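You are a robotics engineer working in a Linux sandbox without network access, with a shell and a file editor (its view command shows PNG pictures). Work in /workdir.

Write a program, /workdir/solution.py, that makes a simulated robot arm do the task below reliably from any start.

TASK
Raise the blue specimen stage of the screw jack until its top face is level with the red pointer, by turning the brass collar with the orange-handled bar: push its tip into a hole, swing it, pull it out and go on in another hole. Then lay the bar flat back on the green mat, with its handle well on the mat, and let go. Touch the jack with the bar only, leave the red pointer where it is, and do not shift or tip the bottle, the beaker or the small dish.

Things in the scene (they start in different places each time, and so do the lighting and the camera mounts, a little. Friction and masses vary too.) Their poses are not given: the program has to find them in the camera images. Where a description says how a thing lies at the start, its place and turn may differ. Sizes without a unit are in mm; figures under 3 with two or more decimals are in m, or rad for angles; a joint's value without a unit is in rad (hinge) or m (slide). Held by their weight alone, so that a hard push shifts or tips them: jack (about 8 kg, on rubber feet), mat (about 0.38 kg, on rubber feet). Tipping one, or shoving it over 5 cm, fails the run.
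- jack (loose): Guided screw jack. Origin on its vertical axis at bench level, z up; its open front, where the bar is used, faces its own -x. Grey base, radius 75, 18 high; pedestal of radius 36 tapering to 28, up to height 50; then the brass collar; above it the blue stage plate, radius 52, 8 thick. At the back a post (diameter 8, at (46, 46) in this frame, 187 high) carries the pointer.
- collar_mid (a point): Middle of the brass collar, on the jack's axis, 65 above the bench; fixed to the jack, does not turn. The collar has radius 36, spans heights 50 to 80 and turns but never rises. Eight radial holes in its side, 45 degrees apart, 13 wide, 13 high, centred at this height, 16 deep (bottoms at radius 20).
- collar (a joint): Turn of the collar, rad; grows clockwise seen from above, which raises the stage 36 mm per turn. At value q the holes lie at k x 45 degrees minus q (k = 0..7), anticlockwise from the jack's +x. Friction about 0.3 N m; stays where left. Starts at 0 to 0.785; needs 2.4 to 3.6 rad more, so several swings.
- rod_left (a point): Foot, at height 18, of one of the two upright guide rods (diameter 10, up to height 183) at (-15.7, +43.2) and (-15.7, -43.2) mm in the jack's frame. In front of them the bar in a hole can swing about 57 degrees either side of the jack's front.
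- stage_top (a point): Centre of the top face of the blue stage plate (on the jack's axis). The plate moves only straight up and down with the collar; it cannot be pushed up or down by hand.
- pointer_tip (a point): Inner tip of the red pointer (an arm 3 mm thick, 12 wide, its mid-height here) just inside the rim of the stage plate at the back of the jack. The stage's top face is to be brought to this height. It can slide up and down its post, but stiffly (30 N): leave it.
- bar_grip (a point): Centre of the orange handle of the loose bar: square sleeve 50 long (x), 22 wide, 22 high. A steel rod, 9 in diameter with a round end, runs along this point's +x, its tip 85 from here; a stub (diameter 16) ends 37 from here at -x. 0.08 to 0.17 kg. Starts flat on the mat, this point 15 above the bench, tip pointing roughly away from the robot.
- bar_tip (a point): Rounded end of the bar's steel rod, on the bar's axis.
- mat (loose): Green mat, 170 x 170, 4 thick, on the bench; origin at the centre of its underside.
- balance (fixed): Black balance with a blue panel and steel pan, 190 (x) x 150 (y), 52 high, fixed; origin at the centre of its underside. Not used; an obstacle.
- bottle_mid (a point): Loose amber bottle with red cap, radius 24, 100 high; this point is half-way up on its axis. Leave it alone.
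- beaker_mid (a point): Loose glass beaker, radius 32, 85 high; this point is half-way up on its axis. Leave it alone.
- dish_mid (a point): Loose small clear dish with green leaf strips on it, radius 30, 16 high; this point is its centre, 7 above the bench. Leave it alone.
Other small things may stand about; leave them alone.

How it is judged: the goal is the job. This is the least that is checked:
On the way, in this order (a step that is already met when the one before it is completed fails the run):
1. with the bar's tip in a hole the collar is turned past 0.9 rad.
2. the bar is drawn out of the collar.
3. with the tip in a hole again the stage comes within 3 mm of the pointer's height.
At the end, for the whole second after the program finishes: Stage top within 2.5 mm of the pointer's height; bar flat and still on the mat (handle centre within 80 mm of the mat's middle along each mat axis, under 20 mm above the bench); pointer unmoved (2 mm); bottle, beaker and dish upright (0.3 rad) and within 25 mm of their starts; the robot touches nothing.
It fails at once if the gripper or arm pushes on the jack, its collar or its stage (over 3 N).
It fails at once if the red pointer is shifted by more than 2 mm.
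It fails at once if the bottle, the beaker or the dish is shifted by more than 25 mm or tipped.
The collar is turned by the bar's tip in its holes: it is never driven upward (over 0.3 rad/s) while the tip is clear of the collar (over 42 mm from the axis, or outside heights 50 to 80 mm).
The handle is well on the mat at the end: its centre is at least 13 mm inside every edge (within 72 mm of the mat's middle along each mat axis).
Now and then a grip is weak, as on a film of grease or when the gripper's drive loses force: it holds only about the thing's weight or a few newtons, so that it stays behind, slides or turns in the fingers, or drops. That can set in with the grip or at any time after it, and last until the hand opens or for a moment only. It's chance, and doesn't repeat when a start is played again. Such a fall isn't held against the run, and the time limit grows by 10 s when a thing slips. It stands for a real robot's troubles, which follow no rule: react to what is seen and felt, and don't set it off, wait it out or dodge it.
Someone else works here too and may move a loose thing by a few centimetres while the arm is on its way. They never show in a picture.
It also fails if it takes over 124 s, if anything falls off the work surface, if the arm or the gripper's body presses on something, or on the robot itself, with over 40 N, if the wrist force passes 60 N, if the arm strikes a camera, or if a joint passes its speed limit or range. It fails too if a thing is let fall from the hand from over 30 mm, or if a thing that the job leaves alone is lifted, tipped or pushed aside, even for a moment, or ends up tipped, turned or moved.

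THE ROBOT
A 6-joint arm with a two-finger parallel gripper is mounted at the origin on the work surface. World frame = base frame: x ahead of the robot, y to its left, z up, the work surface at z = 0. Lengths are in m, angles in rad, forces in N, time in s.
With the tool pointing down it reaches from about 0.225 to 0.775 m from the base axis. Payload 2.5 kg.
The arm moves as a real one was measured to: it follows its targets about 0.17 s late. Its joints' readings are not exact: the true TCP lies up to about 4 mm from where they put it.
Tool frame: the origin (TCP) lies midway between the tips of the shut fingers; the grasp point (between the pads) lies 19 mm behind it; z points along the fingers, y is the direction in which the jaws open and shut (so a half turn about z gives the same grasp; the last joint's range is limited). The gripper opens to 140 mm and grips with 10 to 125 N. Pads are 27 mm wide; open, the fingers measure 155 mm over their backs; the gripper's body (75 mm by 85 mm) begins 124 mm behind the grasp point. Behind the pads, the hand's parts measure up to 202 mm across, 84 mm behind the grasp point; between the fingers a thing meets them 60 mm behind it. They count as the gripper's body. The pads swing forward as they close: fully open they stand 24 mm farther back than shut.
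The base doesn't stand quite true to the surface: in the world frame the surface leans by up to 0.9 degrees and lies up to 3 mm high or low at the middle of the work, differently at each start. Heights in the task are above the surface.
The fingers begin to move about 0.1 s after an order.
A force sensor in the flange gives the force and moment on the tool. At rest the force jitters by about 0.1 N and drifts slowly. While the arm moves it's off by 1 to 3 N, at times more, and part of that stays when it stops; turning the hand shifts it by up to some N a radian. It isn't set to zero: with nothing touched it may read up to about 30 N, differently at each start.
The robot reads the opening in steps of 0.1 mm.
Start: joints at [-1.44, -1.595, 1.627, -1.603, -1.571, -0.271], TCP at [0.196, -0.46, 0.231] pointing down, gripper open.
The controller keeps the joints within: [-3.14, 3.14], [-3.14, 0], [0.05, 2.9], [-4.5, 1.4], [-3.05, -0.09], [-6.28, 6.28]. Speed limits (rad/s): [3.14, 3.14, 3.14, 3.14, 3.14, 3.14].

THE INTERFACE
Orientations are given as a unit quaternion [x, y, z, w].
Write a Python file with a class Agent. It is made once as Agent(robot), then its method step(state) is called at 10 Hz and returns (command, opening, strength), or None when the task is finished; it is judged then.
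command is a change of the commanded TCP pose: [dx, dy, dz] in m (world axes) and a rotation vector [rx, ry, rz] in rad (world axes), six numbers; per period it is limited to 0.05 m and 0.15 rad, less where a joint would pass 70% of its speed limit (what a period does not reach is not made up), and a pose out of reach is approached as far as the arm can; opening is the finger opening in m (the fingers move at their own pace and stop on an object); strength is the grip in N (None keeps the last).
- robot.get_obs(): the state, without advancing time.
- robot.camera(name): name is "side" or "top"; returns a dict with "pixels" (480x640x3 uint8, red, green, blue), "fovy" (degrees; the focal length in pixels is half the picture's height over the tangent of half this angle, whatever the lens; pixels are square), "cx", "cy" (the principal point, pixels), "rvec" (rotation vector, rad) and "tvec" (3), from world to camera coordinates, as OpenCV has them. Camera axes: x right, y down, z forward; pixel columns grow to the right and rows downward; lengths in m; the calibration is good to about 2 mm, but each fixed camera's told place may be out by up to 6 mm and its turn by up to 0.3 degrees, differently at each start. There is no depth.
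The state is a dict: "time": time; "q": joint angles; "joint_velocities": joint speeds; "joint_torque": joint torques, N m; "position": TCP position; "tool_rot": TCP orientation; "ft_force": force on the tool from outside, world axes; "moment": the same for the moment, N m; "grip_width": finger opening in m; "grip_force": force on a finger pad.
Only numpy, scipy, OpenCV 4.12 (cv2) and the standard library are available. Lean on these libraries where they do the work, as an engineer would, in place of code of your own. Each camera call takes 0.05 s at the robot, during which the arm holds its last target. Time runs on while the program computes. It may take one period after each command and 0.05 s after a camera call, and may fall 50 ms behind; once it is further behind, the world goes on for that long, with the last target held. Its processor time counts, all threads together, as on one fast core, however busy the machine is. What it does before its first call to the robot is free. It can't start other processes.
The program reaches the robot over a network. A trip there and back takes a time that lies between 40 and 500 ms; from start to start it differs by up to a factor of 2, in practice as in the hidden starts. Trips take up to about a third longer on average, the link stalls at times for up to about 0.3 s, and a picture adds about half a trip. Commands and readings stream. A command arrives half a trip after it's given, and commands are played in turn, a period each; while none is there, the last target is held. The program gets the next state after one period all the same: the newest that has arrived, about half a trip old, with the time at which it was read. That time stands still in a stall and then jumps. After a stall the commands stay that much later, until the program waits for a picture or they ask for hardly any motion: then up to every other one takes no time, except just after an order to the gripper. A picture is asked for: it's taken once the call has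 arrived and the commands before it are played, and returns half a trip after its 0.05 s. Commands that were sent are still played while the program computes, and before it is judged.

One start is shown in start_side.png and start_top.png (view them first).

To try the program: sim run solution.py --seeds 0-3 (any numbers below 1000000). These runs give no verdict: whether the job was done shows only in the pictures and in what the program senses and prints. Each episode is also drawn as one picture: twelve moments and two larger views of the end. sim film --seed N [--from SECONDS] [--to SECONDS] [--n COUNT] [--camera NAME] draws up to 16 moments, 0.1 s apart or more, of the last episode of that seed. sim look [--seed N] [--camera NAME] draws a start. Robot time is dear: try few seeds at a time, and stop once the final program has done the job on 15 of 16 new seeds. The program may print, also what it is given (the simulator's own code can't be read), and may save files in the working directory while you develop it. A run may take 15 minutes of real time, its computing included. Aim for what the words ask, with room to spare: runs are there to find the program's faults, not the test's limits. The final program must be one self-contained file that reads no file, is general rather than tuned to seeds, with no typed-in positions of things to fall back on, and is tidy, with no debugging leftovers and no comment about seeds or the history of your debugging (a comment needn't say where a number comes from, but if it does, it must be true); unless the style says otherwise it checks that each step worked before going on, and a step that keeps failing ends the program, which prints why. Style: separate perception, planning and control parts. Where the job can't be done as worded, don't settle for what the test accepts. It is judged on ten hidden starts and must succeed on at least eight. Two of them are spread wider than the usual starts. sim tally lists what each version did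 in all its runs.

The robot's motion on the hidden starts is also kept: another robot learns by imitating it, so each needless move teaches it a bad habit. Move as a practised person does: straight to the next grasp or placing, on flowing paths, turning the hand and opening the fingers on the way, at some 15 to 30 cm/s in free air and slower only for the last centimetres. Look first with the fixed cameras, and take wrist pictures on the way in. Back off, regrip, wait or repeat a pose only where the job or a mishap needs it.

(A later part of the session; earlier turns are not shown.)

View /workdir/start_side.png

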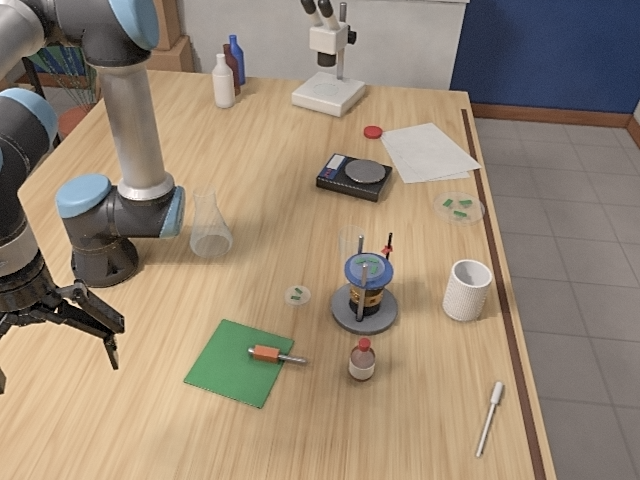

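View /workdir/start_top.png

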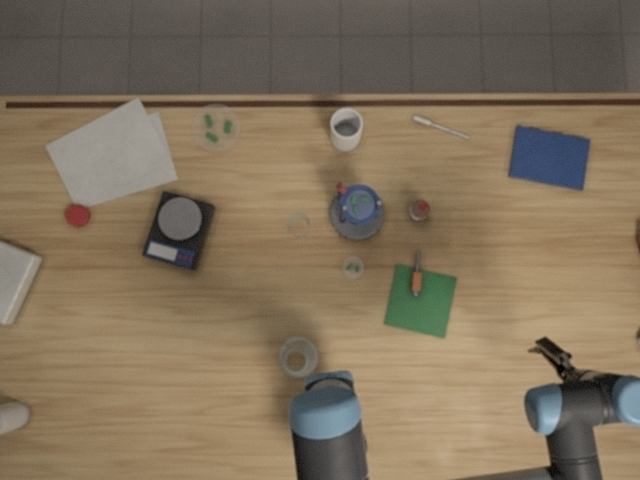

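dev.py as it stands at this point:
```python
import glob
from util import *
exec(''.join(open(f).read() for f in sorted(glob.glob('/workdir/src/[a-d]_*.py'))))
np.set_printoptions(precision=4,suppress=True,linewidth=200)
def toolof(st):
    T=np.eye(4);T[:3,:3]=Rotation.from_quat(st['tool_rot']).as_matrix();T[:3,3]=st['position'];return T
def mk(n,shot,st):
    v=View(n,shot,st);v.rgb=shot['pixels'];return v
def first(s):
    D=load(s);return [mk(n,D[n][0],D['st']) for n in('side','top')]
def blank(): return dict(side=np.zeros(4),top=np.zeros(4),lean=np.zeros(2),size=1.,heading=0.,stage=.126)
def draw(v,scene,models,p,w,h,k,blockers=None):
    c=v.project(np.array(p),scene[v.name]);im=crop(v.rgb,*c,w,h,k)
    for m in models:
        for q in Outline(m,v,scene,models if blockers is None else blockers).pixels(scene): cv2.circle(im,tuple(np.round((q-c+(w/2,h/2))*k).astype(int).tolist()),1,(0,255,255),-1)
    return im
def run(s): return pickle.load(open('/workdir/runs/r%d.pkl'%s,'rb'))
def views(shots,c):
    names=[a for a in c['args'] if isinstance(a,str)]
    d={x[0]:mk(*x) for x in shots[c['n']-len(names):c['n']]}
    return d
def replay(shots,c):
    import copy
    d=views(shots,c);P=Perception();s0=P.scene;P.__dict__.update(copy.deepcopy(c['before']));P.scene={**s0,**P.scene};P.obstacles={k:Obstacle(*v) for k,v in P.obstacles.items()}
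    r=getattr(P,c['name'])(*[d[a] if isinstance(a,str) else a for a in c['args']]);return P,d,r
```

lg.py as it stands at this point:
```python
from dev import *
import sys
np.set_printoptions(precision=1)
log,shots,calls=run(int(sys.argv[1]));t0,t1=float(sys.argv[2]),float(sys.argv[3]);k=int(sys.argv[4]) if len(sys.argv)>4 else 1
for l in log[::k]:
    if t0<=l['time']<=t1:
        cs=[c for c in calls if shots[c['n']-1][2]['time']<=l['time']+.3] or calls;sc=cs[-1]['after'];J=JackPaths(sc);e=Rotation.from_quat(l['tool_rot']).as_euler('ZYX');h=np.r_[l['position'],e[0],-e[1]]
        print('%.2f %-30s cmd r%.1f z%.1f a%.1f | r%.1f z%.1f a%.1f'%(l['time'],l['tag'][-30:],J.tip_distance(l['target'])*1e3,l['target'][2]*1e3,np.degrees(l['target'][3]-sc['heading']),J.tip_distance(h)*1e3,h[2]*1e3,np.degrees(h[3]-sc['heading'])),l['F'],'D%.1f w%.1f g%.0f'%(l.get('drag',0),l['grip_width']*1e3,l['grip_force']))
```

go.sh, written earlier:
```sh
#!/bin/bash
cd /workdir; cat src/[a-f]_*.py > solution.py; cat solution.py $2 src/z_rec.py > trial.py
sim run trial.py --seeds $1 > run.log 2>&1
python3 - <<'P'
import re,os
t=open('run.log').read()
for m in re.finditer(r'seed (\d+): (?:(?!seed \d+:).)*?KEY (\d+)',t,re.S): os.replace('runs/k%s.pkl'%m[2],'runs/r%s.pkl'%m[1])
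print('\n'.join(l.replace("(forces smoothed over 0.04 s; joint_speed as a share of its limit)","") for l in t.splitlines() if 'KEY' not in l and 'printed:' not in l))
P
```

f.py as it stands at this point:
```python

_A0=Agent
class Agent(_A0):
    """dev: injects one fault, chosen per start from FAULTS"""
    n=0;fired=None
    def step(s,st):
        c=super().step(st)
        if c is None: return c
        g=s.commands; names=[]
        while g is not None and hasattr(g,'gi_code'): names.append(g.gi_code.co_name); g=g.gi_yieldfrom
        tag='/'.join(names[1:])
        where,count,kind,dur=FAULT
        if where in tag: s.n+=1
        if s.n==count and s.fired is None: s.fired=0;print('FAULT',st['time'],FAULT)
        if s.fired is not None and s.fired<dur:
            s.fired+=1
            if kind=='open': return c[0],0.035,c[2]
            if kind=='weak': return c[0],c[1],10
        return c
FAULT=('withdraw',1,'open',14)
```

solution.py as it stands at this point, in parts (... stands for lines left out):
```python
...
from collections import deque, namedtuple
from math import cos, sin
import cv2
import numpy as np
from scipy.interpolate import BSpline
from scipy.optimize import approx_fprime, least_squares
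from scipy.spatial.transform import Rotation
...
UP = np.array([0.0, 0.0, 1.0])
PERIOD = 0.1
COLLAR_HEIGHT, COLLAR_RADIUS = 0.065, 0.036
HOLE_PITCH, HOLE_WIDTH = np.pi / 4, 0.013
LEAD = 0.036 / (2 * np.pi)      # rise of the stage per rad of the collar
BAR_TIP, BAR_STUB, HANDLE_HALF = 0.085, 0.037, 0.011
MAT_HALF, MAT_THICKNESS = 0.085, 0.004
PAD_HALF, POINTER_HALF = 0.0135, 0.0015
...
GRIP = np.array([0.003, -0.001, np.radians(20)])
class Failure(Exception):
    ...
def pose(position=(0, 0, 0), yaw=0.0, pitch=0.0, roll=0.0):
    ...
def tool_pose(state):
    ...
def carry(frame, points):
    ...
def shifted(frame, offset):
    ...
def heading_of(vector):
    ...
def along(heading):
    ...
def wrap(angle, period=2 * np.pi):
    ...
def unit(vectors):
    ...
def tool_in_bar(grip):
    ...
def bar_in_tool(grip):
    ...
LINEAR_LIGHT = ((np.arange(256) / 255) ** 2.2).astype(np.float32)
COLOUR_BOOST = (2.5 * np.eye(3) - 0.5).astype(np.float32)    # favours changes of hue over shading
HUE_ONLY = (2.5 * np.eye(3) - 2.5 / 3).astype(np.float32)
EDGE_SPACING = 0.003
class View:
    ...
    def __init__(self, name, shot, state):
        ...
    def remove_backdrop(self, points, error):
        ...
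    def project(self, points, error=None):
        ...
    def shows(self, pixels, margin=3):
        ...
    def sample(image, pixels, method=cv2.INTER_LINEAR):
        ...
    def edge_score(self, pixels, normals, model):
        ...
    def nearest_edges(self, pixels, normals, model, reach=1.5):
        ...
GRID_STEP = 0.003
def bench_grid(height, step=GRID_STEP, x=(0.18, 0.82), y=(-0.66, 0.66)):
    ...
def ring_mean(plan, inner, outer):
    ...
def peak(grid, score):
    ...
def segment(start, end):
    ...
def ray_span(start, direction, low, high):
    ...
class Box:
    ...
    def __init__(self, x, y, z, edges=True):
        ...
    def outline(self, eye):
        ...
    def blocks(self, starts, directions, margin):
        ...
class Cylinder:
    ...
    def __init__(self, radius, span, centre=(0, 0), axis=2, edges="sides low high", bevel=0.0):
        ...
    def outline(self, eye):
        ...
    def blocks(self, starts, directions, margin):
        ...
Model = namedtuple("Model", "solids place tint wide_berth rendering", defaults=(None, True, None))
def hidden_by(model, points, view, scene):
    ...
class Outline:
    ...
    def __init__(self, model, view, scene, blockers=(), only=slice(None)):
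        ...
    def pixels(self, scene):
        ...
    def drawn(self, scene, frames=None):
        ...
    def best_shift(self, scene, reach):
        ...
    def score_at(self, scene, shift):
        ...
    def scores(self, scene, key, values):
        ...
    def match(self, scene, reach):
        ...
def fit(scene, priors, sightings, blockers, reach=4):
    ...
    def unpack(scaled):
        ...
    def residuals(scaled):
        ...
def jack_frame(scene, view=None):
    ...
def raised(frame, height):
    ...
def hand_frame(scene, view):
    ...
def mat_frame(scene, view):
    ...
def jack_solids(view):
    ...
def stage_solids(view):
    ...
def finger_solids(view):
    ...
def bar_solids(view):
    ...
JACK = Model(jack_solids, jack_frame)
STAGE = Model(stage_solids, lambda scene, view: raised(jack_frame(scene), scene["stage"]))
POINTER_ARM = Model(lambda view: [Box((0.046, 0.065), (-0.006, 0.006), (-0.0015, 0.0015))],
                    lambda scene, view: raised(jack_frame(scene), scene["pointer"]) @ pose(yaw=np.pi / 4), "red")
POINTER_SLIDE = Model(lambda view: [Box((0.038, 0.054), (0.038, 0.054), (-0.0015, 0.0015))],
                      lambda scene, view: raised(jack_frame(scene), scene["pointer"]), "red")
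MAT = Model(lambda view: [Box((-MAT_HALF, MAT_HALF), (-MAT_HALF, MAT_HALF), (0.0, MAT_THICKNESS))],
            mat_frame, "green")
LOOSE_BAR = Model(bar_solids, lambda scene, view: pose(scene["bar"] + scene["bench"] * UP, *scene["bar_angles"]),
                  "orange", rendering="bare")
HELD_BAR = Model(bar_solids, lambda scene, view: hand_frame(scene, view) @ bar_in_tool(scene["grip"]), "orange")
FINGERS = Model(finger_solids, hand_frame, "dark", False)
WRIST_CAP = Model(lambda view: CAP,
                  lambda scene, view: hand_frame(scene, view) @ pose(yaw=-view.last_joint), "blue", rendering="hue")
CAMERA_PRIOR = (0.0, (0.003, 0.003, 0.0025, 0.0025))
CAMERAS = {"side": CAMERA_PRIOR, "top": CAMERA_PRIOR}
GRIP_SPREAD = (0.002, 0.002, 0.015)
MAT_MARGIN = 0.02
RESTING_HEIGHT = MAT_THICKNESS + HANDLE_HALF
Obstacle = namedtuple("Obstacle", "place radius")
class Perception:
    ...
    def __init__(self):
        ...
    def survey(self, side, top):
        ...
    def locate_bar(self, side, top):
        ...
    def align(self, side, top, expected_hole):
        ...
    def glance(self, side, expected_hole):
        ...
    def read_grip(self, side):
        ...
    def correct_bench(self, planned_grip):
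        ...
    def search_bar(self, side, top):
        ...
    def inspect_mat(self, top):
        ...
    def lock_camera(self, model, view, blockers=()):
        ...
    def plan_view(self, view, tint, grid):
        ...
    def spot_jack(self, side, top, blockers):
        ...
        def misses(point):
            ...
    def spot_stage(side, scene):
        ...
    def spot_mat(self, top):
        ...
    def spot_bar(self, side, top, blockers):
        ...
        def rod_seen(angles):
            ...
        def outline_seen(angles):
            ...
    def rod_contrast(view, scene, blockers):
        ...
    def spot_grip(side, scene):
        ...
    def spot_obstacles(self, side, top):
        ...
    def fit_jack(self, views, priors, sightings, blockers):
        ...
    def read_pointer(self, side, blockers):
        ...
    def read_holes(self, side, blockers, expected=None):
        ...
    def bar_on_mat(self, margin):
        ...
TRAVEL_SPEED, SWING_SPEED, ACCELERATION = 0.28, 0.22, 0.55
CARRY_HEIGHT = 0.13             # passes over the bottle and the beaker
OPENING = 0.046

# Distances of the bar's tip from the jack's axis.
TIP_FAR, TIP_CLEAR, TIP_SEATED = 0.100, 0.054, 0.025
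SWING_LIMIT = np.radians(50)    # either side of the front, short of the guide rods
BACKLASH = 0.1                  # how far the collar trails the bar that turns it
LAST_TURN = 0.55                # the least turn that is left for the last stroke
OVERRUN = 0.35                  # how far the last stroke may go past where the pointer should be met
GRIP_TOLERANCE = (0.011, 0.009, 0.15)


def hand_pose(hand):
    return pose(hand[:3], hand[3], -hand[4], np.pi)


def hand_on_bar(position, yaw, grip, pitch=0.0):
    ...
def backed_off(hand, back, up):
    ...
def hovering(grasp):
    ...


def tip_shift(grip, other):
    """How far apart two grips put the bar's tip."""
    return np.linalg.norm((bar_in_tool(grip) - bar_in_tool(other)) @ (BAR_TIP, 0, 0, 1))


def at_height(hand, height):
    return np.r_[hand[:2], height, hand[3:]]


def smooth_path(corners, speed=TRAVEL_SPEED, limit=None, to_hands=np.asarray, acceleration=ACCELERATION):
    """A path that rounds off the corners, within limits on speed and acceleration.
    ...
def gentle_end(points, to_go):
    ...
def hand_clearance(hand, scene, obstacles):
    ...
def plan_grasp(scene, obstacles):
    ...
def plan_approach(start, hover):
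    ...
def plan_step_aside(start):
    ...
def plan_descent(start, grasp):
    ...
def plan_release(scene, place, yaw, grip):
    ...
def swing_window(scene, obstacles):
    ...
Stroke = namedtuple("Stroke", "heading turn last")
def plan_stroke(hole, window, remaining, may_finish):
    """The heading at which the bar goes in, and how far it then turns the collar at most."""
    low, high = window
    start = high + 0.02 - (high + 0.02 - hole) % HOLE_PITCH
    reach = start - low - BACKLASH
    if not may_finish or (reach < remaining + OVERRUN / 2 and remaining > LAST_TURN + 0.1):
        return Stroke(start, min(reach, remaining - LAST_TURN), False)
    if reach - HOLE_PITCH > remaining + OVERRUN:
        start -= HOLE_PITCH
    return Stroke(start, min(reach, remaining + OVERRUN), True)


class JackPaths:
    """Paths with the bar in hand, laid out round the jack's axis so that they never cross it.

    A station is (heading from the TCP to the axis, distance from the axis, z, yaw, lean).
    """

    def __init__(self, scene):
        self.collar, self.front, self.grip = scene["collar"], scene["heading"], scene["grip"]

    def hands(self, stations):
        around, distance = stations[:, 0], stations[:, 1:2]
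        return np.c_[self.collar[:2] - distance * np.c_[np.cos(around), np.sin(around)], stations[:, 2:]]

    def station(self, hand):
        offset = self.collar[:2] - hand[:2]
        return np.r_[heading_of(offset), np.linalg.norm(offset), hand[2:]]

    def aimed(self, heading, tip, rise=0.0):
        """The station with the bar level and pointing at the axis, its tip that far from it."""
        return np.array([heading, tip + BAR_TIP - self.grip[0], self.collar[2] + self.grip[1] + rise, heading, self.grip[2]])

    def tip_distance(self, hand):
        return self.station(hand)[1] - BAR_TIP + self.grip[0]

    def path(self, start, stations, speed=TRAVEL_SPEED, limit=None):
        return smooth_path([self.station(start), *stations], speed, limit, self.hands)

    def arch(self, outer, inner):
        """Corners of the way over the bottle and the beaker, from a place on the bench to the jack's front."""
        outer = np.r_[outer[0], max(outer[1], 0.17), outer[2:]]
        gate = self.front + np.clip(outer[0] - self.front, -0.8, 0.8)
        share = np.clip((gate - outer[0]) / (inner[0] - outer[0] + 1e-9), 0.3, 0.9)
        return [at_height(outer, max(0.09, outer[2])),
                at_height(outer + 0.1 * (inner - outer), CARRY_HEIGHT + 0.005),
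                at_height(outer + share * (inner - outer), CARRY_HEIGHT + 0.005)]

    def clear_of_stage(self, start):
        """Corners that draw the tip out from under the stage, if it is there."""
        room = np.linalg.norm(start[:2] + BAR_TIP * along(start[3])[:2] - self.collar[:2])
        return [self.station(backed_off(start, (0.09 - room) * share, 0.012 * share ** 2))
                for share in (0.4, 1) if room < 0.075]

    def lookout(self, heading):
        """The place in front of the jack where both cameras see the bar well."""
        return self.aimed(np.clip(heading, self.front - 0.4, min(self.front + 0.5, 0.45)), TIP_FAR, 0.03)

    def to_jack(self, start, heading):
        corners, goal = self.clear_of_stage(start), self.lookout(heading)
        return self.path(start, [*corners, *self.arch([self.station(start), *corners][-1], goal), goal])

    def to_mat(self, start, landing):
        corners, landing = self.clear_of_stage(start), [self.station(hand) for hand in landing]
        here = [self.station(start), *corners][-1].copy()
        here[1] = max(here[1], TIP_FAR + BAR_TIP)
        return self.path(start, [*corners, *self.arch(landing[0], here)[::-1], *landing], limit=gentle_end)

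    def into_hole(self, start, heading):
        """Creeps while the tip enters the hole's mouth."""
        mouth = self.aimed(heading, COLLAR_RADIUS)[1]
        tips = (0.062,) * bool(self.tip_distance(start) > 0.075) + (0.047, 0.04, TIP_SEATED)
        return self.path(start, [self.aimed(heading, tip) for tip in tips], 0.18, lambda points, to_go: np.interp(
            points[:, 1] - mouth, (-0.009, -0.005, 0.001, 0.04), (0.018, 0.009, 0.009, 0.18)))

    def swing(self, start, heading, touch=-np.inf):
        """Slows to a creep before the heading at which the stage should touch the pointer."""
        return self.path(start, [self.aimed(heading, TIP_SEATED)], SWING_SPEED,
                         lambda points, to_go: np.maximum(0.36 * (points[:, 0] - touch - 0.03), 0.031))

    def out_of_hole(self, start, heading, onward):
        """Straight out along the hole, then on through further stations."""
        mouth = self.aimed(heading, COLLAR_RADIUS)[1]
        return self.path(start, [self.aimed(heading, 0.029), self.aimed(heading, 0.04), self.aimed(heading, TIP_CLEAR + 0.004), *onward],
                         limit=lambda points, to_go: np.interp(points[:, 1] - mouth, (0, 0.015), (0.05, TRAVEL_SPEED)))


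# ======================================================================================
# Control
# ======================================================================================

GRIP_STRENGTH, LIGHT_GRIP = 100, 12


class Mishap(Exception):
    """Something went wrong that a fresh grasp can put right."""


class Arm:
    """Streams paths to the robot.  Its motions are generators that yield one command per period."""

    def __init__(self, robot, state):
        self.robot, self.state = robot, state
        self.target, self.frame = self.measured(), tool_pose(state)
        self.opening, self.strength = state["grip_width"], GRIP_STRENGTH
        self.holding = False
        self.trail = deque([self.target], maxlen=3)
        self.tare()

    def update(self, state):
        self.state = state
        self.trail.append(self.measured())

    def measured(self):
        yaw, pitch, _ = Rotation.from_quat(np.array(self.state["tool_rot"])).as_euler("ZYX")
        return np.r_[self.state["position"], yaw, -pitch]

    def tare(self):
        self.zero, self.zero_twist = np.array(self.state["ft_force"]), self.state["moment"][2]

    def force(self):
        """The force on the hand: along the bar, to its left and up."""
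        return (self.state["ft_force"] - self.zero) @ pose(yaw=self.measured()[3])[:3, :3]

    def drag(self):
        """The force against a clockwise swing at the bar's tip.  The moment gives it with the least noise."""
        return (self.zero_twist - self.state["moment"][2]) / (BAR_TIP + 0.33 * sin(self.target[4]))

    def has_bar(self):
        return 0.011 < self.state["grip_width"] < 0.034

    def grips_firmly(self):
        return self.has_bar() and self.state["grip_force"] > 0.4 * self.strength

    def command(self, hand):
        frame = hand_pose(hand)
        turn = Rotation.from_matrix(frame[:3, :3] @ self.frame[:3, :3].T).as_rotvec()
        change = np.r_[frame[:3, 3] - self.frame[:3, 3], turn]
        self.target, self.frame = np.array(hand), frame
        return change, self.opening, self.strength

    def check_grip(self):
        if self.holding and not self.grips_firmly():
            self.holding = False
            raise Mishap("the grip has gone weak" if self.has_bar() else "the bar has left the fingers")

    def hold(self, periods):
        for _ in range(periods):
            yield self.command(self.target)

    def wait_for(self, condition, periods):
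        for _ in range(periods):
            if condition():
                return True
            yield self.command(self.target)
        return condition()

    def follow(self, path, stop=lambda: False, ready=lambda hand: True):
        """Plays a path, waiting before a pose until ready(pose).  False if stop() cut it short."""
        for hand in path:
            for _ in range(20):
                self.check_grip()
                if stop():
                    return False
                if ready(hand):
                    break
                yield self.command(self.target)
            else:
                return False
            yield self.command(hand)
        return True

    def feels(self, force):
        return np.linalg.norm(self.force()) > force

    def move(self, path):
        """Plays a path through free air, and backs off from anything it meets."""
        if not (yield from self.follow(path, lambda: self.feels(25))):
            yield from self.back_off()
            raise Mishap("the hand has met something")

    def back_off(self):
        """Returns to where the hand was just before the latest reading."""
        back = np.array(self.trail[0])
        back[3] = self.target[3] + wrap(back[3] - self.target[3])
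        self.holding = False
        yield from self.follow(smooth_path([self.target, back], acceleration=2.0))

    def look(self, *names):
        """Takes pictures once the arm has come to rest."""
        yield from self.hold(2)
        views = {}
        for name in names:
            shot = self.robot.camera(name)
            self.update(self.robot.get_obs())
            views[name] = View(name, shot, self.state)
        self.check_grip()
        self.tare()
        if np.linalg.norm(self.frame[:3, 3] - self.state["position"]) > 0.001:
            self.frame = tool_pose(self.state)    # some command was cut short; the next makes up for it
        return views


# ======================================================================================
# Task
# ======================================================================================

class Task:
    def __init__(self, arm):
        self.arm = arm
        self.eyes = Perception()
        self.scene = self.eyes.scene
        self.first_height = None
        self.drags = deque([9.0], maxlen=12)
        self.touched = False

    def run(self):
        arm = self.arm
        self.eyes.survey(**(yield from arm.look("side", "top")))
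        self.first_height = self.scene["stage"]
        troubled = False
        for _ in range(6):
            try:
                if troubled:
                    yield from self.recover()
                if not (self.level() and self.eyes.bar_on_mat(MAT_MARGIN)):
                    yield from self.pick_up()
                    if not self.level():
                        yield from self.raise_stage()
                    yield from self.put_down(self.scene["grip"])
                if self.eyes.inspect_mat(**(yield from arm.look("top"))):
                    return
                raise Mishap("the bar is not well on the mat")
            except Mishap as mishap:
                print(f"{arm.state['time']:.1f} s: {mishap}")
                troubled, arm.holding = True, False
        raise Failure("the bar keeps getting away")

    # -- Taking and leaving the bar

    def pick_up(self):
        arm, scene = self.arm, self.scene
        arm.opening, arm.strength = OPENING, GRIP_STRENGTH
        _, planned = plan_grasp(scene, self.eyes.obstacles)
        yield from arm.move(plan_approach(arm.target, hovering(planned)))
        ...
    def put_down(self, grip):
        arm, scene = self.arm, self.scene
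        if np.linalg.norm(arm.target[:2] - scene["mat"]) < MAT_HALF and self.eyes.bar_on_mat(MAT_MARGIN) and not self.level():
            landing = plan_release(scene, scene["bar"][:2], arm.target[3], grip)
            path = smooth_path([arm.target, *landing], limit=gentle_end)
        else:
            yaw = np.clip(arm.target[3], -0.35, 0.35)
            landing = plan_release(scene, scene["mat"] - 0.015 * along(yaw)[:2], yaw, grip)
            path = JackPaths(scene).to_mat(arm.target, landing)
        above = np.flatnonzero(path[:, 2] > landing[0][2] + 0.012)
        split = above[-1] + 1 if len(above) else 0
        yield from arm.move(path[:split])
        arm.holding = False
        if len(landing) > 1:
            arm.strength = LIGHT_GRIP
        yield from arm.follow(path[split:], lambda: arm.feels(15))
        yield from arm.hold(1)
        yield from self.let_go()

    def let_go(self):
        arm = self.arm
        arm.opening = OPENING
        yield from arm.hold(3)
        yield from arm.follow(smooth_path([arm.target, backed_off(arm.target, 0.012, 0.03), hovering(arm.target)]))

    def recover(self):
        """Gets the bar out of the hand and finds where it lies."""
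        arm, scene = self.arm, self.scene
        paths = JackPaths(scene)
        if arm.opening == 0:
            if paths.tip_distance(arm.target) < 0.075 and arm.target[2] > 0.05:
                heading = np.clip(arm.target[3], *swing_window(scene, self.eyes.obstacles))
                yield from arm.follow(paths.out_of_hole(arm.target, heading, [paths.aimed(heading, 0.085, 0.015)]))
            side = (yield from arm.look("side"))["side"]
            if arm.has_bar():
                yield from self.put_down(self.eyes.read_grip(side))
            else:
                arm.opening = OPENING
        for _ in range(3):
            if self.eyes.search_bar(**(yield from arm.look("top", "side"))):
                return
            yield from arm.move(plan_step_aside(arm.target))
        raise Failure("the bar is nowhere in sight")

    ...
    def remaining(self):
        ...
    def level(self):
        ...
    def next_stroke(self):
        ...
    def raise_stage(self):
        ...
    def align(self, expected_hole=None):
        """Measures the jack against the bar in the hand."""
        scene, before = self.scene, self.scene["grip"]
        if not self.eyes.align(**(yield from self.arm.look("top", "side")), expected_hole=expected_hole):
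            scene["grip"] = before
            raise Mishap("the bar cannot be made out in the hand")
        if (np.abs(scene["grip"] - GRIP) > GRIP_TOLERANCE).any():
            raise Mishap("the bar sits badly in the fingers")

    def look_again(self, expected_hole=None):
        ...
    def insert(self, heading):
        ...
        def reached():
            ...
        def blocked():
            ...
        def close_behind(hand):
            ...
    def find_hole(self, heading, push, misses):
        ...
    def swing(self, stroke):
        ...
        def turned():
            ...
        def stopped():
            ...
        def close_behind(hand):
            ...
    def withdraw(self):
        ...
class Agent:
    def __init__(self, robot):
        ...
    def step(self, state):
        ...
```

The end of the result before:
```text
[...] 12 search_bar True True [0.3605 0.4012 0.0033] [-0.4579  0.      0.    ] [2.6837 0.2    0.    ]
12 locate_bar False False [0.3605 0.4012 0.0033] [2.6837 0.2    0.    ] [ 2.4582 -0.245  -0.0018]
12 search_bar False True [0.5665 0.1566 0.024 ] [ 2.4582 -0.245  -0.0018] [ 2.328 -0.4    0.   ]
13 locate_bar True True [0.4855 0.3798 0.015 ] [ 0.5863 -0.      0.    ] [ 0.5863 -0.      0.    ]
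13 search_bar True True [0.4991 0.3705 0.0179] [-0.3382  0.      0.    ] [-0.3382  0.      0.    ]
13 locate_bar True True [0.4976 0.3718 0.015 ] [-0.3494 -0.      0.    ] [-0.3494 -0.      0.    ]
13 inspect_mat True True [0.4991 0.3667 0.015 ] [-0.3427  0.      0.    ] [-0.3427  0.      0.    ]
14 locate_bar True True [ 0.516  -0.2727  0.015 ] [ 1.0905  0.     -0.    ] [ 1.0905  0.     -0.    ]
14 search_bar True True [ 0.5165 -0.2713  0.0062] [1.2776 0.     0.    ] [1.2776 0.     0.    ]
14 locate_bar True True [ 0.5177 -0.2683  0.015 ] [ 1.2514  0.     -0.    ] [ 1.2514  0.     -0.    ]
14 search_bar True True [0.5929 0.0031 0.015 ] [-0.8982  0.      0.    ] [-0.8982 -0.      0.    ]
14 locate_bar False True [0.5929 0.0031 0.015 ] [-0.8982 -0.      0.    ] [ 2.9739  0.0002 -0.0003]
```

```bash
cd /workdir && cat > ed.py <<'E'
def sub(f,a,b):
    t=open(f).read(); assert t.count(a)==1,(f,a,t.count(a)); open(f,'w').write(t.replace(a,b))
def span(f,a,b,new):
    t=open(f).read(); i=t.index(a); j=t.index(b,i); open(f,'w').write(t[:i]+new+t[j:])
A,B,C,D,E_,F=['src/%s.py'%n for n in('a_head','b_vision','c_models','d_plan','e_control','f_task')]
E
python3 - <<'E'
from ed import *
span(F,'    def run(self)','    # -- Taking','''    def run(self):
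        arm = self.arm
        self.eyes.survey(**(yield from arm.look("side", "top")))
        self.first_height = self.scene["stage"]
        for attempt in range(6):
            try:
                if attempt:
                    yield from self.recover()
                if not (self.level() and self.eyes.bar_on_mat(MAT_MARGIN)):
                    yield from self.pick_up()
                    if not self.level() and fit_for_work(self.scene["grip"]):
                        yield from self.raise_stage()
                    yield from self.put_down(self.scene["grip"])
                if not self.level():
                    raise Mishap("the bar needs a better grip")
                if not self.eyes.inspect_mat(**(yield from arm.look("top"))):
                    raise Mishap("the bar is not well on the mat")
                return
            except Mishap as mishap:
                print(f"{arm.state['time']:.1f} s: {mishap}")
                arm.holding = False
        raise Failure("the bar keeps getting away")

''')
sub(F,'(np.abs(scene["grip"] - GRIP) > GRIP_TOLERANCE).any()','not fit_for_work(scene["grip"])')
sub(D,'''def at_height''','''def fit_for_work(grip):
    return (np.abs(grip - GRIP) < GRIP_TOLERANCE).all()


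def at_height''')
sub(D,"(0.011, 0.009, 0.15)","(0.011, 0.01, 0.15)")
span(F,'        above = np.flatnonzero','    def let_go','''        near = np.flatnonzero(path[:, 2] < landing[0][2] + 0.012)
        split = near[near > path[:, 2].argmax()].min(initial=len(path))
        yield from arm.move(path[:split])
        arm.holding = False
        if len(landing) > 1:
            arm.strength = LIGHT_GRIP
        yield from arm.follow(path[split:], lambda: arm.feels(15) and arm.measured()[2] < path[-1, 2] + 0.015)
        yield from arm.hold(1)
        yield from self.let_go()

''')
span(F,'''        if arm.opening == 0:''','        for _ in range(3):','''        if arm.opening == 0:
            if paths.tip_distance(arm.target) < 0.075 and arm.target[2] > 0.05:
                heading = wrap(arm.target[3])
                yield from arm.follow(paths.out_of_hole(arm.target, heading, [paths.aimed(heading, 0.085, 0.015)]))
            side = (yield from arm.look("side"))["side"]
            if arm.has_bar():
                yield from self.put_down(self.eyes.read_grip(side))
            arm.opening = OPENING
''')
sub(D,'''        return self.path(start, [self.aimed(heading, 0.029), self.aimed(heading, 0.04), self.aimed(heading, TIP_CLEAR + 0.004), *onward],
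                         limit=''','''        outward = [self.aimed(heading, tip) for tip in (0.029, 0.04, TIP_CLEAR + 0.004) if tip > self.tip_distance(start)]
        return self.path(start, [*outward, *onward],
                         limit=''')
sub(E_,'''        return 0.011 < self.state["grip_width"] < 0.034''','''        return 0.002 < self.state["grip_width"] < 0.034''')
sub(E_,'''        return self.has_bar() and self.state["grip_force"] > 0.4 * self.strength''','''        """Whether the fingers press hard on something as thick as the handle."""
        return 0.012 < self.state["grip_width"] < 0.034 and self.state["grip_force"] > 0.4 * self.strength''')
E
cat > ft.sh <<'E'
(cat fault.py; echo "FAULT=$2") > f.py; ./go.sh $1 f.py
E
bash ft.sh 12 "('raise_stage/move',13,'open',3)"; bash ft.sh 14 "('withdraw',1,'open',14)"
```

```text
seed 12: ran (78.57 s, 3.05 s of it while the program computed)
  peaks : {'wrist_N': 38.17, 'joint_speed': 0.63}
    locate True bench 0.0027 [0.0013 0.0008 0.    ] [ 0.0134 -0.      0.    ]
    FAULT 10.1333 ('raise_stage/move', 13, 'open', 3)
    10.6 s: the bar has left the fingers
    search_bar True [0.3573 0.4205 0.0033] [-0.2205  0.      0.    ] [-0.1677 -0.0045]
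    locate True bench 0.0027 [ 0.0002 -0.0003 -0.    ] [-0.0367 -0.0559 -0.0064]
    align True [-0.     -0.0049  0.419 ] [0.49   0.1243 0.0626] [0.72 0.73 0.98] rem 2.96 [0.1482 0.1482] hole 0.01 1.21 ['bottle', 'beaker']
    blocked [-14.4273   0.2729   5.3877] 0.03532092470629946
    align True [-0.0005 -0.0054  0.4137] [0.4899 0.1246 0.0627] [0.77 0.75 0.84] rem 2.99 [0.1482 0.1482 0.1488] hole 0.00 1.20 ['bottle', 'beaker']
    blocked [-14.4052  -0.0939   3.3213] 0.03527540484402833
    blocked [-11.1058  -1.2788   2.7489] 0.03539435275123552
    blocked [-12.9248  -0.568    4.025 ] 0.03553590412210306
    blocked [-11.2182  -0.4649   3.376 ] 0.035483453559869246
    align True [-0.0004 -0.0053  0.4133] [0.4902 0.1249 0.0623] [0.79 0.81 0.82] rem 3.00 [0.1482 0.1482 0.1488 0.1488] hole 0.00 1.28 ['bottle', 'beaker']
    blocked [-17.9528   0.5407   3.5338] 0.03584864582053429
    blocked [-8.5589  1.3269  1.7803] 0.03619187267192707
    blocked [-10.0612  -0.8417   2.004 ] 0.03631652751301456
    blocked [-9.8973  0.3257  2.3636] 0.03622165131447477
    align True [-0.     -0.0049  0.4088] [0.4898 0.1247 0.0624] [0.82 0.71 0.92] rem 3.00 [0.1482 0.1482 0.1488 0.1488 0.1489] hole 0.00 1.24 ['bottle', 'beaker']
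    blocked [-10.5492   0.3728   2.0847] 0.03604830903647552
    blocked [-13.4537   1.1807   2.5481] 0.035768846611935634
    blocked [-9.4554 -0.1719  2.4547] 0.03625378390009881
    blocked [-10.7769   0.9907   2.6374] 0.036043340127541124
    align True [-0.0003 -0.0051  0.4086] [0.4898 0.1246 0.0626] [0.79 0.75 0.85] rem 3.02 [0.1482 0.1482 0.1488 0.1488 0.1489 0.1488] hole 0.00 1.22 ['bottle', 'beaker']
    blocked [-28.5108   0.0405   5.4762] 0.035047947518498226
    Stopped: the stage does not come level with the pointer
seed 12 drawn, picture: /workdir/pics/film_33_12.png
1 run
seed 14: ran (66.88 s, 2.78 s of it while the program computed)
  peaks : {'wrist_N': 25.06, 'joint_speed': 0.42}
    locate True bench 0.0084 [0.0051 0.0099 0.    ] [-0.0073 -0.     -0.    ]
    align True [0.0016 0.0093 0.3506] [ 0.6856 -0.0691  0.0634] [0.84 0.69 0.89] rem 2.62 [0.1474 0.1478] hole 0.00 1.89 ['bottle']
    FAULT 15.9333 ('withdraw', 1, 'open', 14)
    16.4 s: the grip has gone weak
    search_bar True [0.5917 0.0043 0.0081] [-0.8116  0.      0.    ] [0.1187 0.2947]
    locate True bench 0.0034 [ 0.0004  0.0046 -0.0048] [-0.0579  0.04   -0.0036]
    34.3 s: the bar needs a better grip
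    search_bar True [ 0.4609 -0.2781  0.0111] [-0.1236  0.      0.    ] [-0.0105  0.0098]
    locate True bench 0.0057 [ 0.0066 -0.0075  0.0039] [-0.0396 -0.     -0.    ]
    align True [0.0041 0.0067 0.3507] [ 0.6855 -0.0692  0.0638] [0.87 0.71 0.94] rem 1.61 [0.1474 0.1478 0.1476] hole 0.81 1.76 ['bottle']
    glance 0.1 [0.0037 0.0068 0.3614] rem 0.53 hole 0.040 1.87
       expected 0.55 touched False drag 10.1
    glance 0.1 [0.0029 0.0043 0.3742] rem -0.13 hole 0.052 1.77
       expected -0.18 touched True drag 10.0
    inspect_mat True [ 0.4542 -0.2919  0.015 ] [0.0568 0.     0.    ] [-0.0183 -0.0012]
seed 14 drawn, picture: /workdir/pics/film_34_14.png
1 run
```

```bash
cd /workdir && cat > t29.py <<'E'
from dev import *
import sys
a=[]
for arg in sys.argv[1:]:
    s,k=map(int,arg.split(':'));log,shots,calls=run(s)
    c=[c for c in calls if c['name']=='align'][k]
    P,d,r=replay(shots,c);sc=P.scene;p=sc['collar']+(-.06,0,.02)
    print(s,r,{k:sc[k] for k in('grip','collar','side','top','lean','size','heading','hole')},'survey',calls[0]['after']['collar'],calls[0]['after']['side'],calls[0]['after']['top'])
    for n,v in d.items(): a.append(draw(v,sc,(HELD_BAR,FINGERS,JACK,STAGE),p,*((120,105,8) if n=='top' else (160,140,6))))
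save('z.png',grid(a,2))
E
python3 t29.py 12:0 12:1; python3 lg.py 12 26 33 2 | cut -c1-140
```

View /workdir/z.png

```text
12 True {'grip': array([-0.    , -0.0049,  0.419 ]), 'collar': array([0.49  , 0.1243, 0.0626]), 'side': array([-0.0037,  0.0005, -0.0033, -0.0004]), 'top': array([-0.0019,  0.0006,  0.0011, -0.0015]), 'lean': array([-0.0099, -0.0045]), 'size': np.float64(0.9924646931767986), 'heading': np.float64(-0.24793296631612766), 'hole': np.float64(0.23)} survey [0.4865 0.1192 0.0649] [-0.0018 -0.0007 -0.0018 -0.0007] [-0.0038 -0.0011 -0.0008 -0.0025]
12 True {'grip': array([-0.0005, -0.0054,  0.4137]), 'collar': array([0.4899, 0.1246, 0.0627]), 'side': array([-0.0038,  0.0009, -0.0032, -0.0005]), 'top': array([-0.0013,  0.0004,  0.0013, -0.0012]), 'lean': array([-0.009 , -0.0034]), 'size': np.float64(0.9914652499053332), 'heading': np.float64(-0.25110863599924055), 'hole': np.float64(0.23)} survey [0.4865 0.1192 0.0649] [-0.0018 -0.0007 -0.0018 -0.0007] [-0.0038 -0.0011 -0.0008 -0.0025]
26.13 raise_stage/insert/follow      cmd r94.5 z89.3 a26.9 | r101.6 z95.8 a26.8 [-0.1 -0.   0.4] D0.1 w16.3 g99
26.33 raise_stage/insert/follow      cmd r73.8 z70.5 a27.2 | r101.4 z95.6 a26.8 [-0.2  0.1  0.9] D0.0 w16.3 g99
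26.53 raise_stage/insert/follow      cmd r55.8 z57.9 a27.4 | r95.7 z90.6 a26.9 [ 0.8 -1.   2.2] D0.2 w16.3 g99
26.73 raise_stage/insert/follow      cmd r44.4 z57.7 a27.4 | r79.4 z75.9 a27.1 [ 1.4 -0.   1.3] D0.2 w16.3 g99
26.93 raise_stage/insert/follow      cmd r39.0 z57.7 a27.4 | r60.3 z61.1 a27.3 [ 0.7 -0.7  0.6] D0.2 w16.3 g99
27.12 raise_stage/insert/follow      cmd r36.7 z57.7 a27.4 | r48.6 z58.0 a27.4 [ 1.1 -0.   0.4] D0.2 w16.3 g99
27.33 raise_stage/insert/follow      cmd r34.9 z57.7 a27.4 | r40.7 z57.6 a27.4 [ 0.8 -0.7  0.1] D0.3 w16.3 g99
27.53 raise_stage/insert/follow      cmd r33.2 z57.7 a27.4 | r37.5 z57.5 a27.4 [ 0.4 -0.2  0.6] D0.2 w16.3 g99
27.73 raise_stage/insert/follow      cmd r31.4 z57.7 a27.4 | r35.8 z57.3 a27.4 [-6.9 -0.6  2.8] D0.0 w16.3 g99
27.93 raise_stage/insert/follow      cmd r38.7 z57.7 a27.4 | r34.9 z56.6 a27.3 [-22.2   0.1   8.4] D-0.3 w16.3 g100
28.13 raise_stage/insert/follow      cmd r46.0 z57.7 a27.4 | r34.2 z55.9 a27.3 [-34.5  -0.   13. ] D-0.7 w16.4 g101
28.32 nd_hole/look_again/move/follow cmd r48.6 z57.8 a27.4 | r36.9 z57.4 a27.4 [ 1.8 -1.7  0.9] D0.3 w16.3 g99
28.51 nd_hole/look_again/move/follow cmd r68.8 z62.6 a27.4 | r43.9 z57.6 a27.4 [ 0.8 -0.5  0.6] D0.4 w16.3 g99
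28.73 nd_hole/look_again/move/follow cmd r93.0 z80.0 a27.4 | r48.2 z57.7 a27.4 [ 1.9 -0.4  0.6] D0.3 w16.3 g99
28.93 nd_hole/look_again/move/follow cmd r100.0 z87.7 a27.4 | r63.7 z61.5 a27.4 [ 1.6 -1.  -0.4] D0.3 w16.3 g99
29.13 ole/look_again/align/look/hold cmd r100.0 z87.7 a27.4 | r86.3 z75.6 a27.4 [ 1.  -0.5  1.5] D0.4 w16.3 g99
30.46 raise_stage/insert/follow      cmd r91.3 z81.1 a27.6 | r99.6 z87.5 a27.6 [-0.6 -0.2 -0.1] D-0.0 w16.3 g99
30.64 raise_stage/insert/follow      cmd r67.8 z63.7 a27.6 | r99.4 z87.4 a27.6 [-0.8 -0.2  0.2] D-0.0 w16.3 g99
30.86 raise_stage/insert/follow      cmd r50.6 z57.2 a27.6 | r92.8 z82.5 a27.6 [-0.1  0.6  0.9] D-0.0 w16.3 g99
31.05 raise_stage/insert/follow      cmd r41.6 z57.2 a27.6 | r74.6 z69.3 a27.6 [-1.  -1.   1.2] D-0.1 w16.3 g99
31.26 raise_stage/insert/follow      cmd r37.8 z57.2 a27.6 | r55.3 z58.9 a27.6 [0.5 0.1 0.9] D-0.1 w16.3 g99
31.42 raise_stage/insert/follow      cmd r35.9 z57.2 a27.6 | r46.0 z57.4 a27.6 [-0.3 -0.4  1.4] D-0.1 w16.3 g99
31.66 raise_stage/insert/follow      cmd r34.1 z57.2 a27.6 | r39.2 z57.1 a27.6 [-0.5 -0.5  0.9] D-0.2 w16.3 g99
31.86 raise_stage/insert/follow      cmd r32.4 z57.2 a27.6 | r37.2 z57.1 a27.6 [-0.8 -0.8  0.5] D-0.1 w16.3 g99
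32.06 raise_stage/insert/follow      cmd r30.6 z57.2 a27.6 | r35.7 z56.8 a27.5 [-7.7 -0.   3.8] D-0.1 w16.3 g99
32.26 raise_stage/insert/follow      cmd r38.3 z57.2 a27.6 | r35.1 z55.7 a27.5 [-22.9  -0.4   5.6] D-0.1 w16.3 g100
32.46 raise_stage/insert/follow      cmd r46.0 z57.2 a27.6 | r34.5 z54.6 a27.5 [-37.6  -0.3   6.3] D-0.0 w16.4 g101
32.58 raise_stage/insert/wait_for    cmd r46.0 z57.2 a27.6 | r34.6 z54.4 a27.5 [-32.6  -0.    4.5] D0.1 w16.4 g101
32.86 raise_stage/insert/follow      cmd r46.1 z57.2 a29.2 | r42.2 z57.2 a27.6 [-0.4 -0.   0.6] D0.0 w16.3 g99
```

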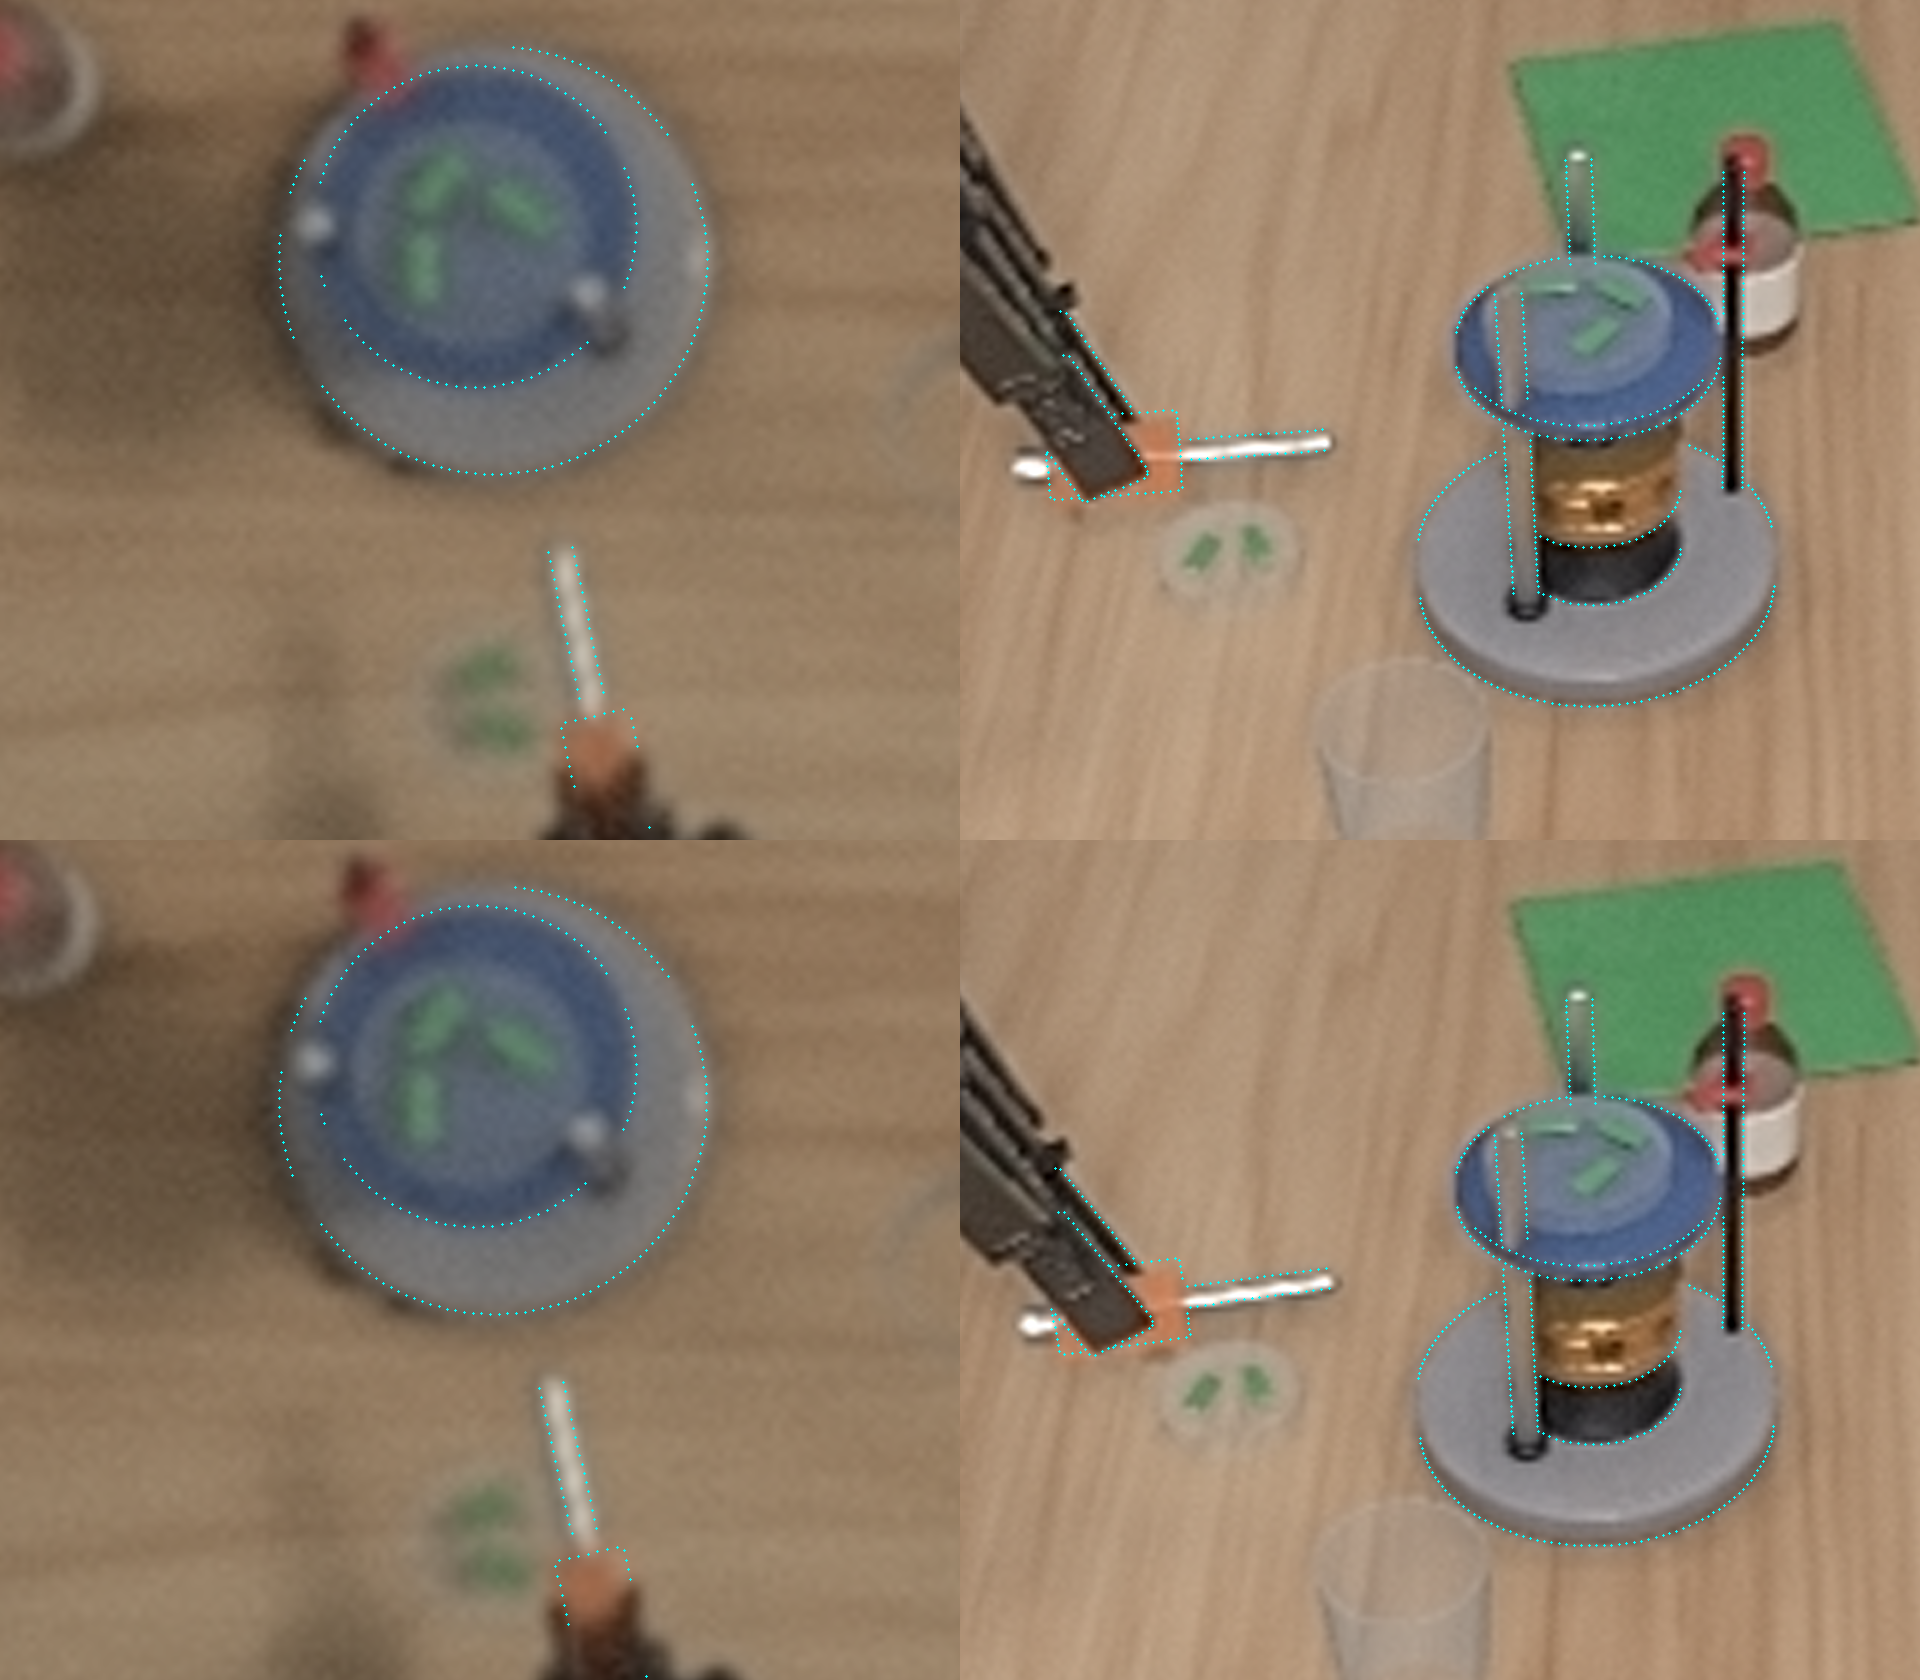

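```bash
cd /workdir && sim film --seed 12 --from 27.7 --to 28.1 --n 2 --camera side; ls -t pics | head -1; python3 -c "
import cv2,glob,os
f=max(glob.glob('pics/*'),key=os.path.getmtime);im=cv2.imread(f);print(im.shape)"; python3 lg.py 12 13 25 3 | cut -c1-140
```

```text
picture: /workdir/pics/part_1_12.png
part_1_12.png
(450, 1200, 3)
13.23 pick_up/move/follow            cmd r278.6 z194.7 a1.4 | r232.6 z216.4 a1.2 [ 0.1 -1.5 -0.4] D-0.1 w46.0 g0
13.53 pick_up/move/follow            cmd r276.1 z124.6 a1.4 | r269.6 z212.4 a1.3 [-0.8 -1.4  0.4] D-0.3 w46.0 g0
13.82 pick_up/move/follow            cmd r270.1 z72.0 a1.4 | r278.5 z170.8 a1.4 [-0.6 -1.4  1.2] D-0.1 w46.0 g0
14.12 pick_up/look/hold              cmd r268.8 z62.0 a1.4 | r273.7 z102.1 a1.4 [ 0.1  0.5 -0.4] D-0.1 w46.0 g0
15.31 _up/feel_for_bench/move/follow cmd r264.8 z62.2 a0.5 | r268.8 z62.0 a1.4 [ 0.3  0.  -0.1] D0.0 w46.0 g0
15.62 _up/feel_for_bench/move/follow cmd r252.3 z45.5 a-0.7 | r267.7 z62.2 a1.2 [-0.9 -0.2  0.1] D-0.1 w46.0 g0
15.91 _up/feel_for_bench/move/follow cmd r247.7 z29.6 a-0.7 | r257.8 z55.9 a-0.4 [-1.1  0.3 -0.6] D-0.2 w46.0 g0
16.22 _up/feel_for_bench/move/follow cmd r245.5 z21.0 a-0.7 | r249.9 z36.8 a-0.7 [0.3 0.3 0.5] D0.1 w46.0 g0
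16.50 _up/feel_for_bench/move/follow cmd r244.4 z16.4 a-0.7 | r246.6 z25.4 a-0.7 [-0.2  0.7 -0.1] D0.0 w46.0 g0
16.82 _up/feel_for_bench/move/follow cmd r243.7 z14.0 a-0.7 | r244.9 z18.5 a-0.7 [-0.2  0.1  0.8] D-0.0 w46.0 g0
17.12 pick_up/feel_for_bench/hold    cmd r243.7 z13.7 a-0.7 | r244.0 z15.2 a-0.7 [-0.2  0.1 -0.1] D-0.0 w46.0 g0
17.43 pick_up/feel_for_bench/follow  cmd r243.7 z13.3 a-0.7 | r243.7 z13.7 a-0.7 [0. 0. 0.] D0.0 w46.0 g0
17.73 pick_up/feel_for_bench/follow  cmd r243.7 z12.1 a-0.7 | r243.7 z13.6 a-0.7 [ 0.3 -0.1 -0.4] D-0.0 w46.0 g0
18.02 pick_up/feel_for_bench/follow  cmd r243.7 z11.0 a-0.7 | r243.7 z12.8 a-0.7 [ 0.3 -0.4  0.5] D0.1 w46.0 g0
18.32 pick_up/feel_for_bench/follow  cmd r243.7 z9.8 a-0.7 | r243.7 z11.5 a-0.7 [-0.1  0.3  0.3] D0.0 w46.0 g0
18.62 pick_up/feel_for_bench/follow  cmd r243.7 z8.6 a-0.7 | r243.7 z10.4 a-0.7 [ 0.3 -0.3  0.7] D0.0 w46.0 g0
18.93 pick_up/feel_for_bench/follow  cmd r243.7 z7.4 a-0.7 | r243.7 z9.2 a-0.7 [ 1.1 -0.1  1.3] D0.1 w46.0 g0
19.22 pick_up/feel_for_bench/follow  cmd r243.7 z6.2 a-0.7 | r243.7 z8.0 a-0.7 [0.8 0.7 1.2] D0.2 w46.0 g0
19.52 pick_up/feel_for_bench/follow  cmd r243.7 z5.1 a-0.7 | r243.7 z6.8 a-0.7 [0.7 0.5 0.7] D0.1 w46.0 g0
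19.82 pick_up/feel_for_bench/follow  cmd r243.7 z3.9 a-0.7 | r243.7 z5.7 a-0.7 [1.5 0.7 0.9] D0.1 w46.0 g0
20.11 pick_up/feel_for_bench/follow  cmd r243.7 z2.7 a-0.7 | r243.7 z4.5 a-0.7 [0.4 0.7 1. ] D0.1 w46.0 g0
20.41 pick_up/feel_for_bench/follow  cmd r243.7 z1.5 a-0.7 | r243.7 z3.4 a-0.7 [0.7 0.8 1.3] D0.2 w46.0 g0
20.72 pick_up/feel_for_bench/follow  cmd r243.7 z0.3 a-0.7 | r243.7 z2.1 a-0.7 [0.6 0.7 0.5] D0.1 w46.0 g0
21.00 pick_up/feel_for_bench/follow  cmd r243.7 z-0.8 a-0.7 | r243.7 z1.0 a-0.7 [1.1 0.8 0.7] D0.2 w46.0 g0
21.32 /feel_for_bench/ease_up/follow cmd r243.7 z6.7 a-0.7 | r243.7 z0.4 a-0.7 [-5.3 -4.9 14.3] D3.2 w46.0 g7
21.62 up/feel_for_bench/ease_up/hold cmd r243.7 z6.7 a-0.7 | r243.7 z3.1 a-0.7 [ 0.4 -0.1  0.2] D-0.0 w46.0 g0
21.93 pick_up/hold                   cmd r243.7 z6.7 a-0.7 | r243.7 z6.6 a-0.7 [ 0.8  0.9 -0. ] D0.1 w46.0 g0
22.22 pick_up/wait_for               cmd r243.7 z6.7 a-0.7 | r243.6 z6.7 a-0.7 [1.  1.5 0.2] D-0.2 w25.7 g0
22.52 raise_stage/move/follow        cmd r243.5 z29.7 a-0.7 | r243.8 z7.2 a-0.7 [-0.   0.7  4.7] D-0.1 w16.3 g100
22.82 raise_stage/move/follow        cmd r240.0 z95.0 a-0.0 | r243.6 z13.9 a-0.7 [ 0.8  0.1 -3. ] D0.1 w16.3 g99
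23.12 raise_stage/move/follow        cmd r223.1 z132.9 a3.2 | r242.7 z56.7 a-0.5 [ 0.2  0.8 -2.2] D-0.1 w16.3 g99
23.41 raise_stage/move/follow        cmd r197.1 z131.1 a8.1 | r234.0 z114.3 a1.1 [ 1.  2. -1.] D-0.1 w16.3 g99
23.73 raise_stage/move/follow        cmd r169.1 z121.8 a13.5 | r209.3 z134.1 a5.6 [ 1.7 -0.7 -1.4] D0.4 w16.3 g99
24.02 raise_stage/move/follow        cmd r138.4 z110.6 a19.3 | r182.5 z128.1 a10.5 [-0.7  0.5 -1.5] D0.2 w16.3 g99
24.32 raise_stage/move/follow        cmd r110.2 z99.9 a24.7 | r152.7 z117.2 a16.3 [-0.   0.3 -0.9] D0.5 w16.3 g99
24.60 raise_stage/move/follow        cmd r100.0 z95.9 a26.6 | r125.3 z105.6 a21.7 [ 0.3 -1.9 -0.4] D0.7 w16.3 g99
24.93 raise_stage/insert/follow      cmd r98.3 z94.3 a26.7 | r103.8 z97.3 a25.8 [0. 0. 0.] D0.0 w16.3 g99
```

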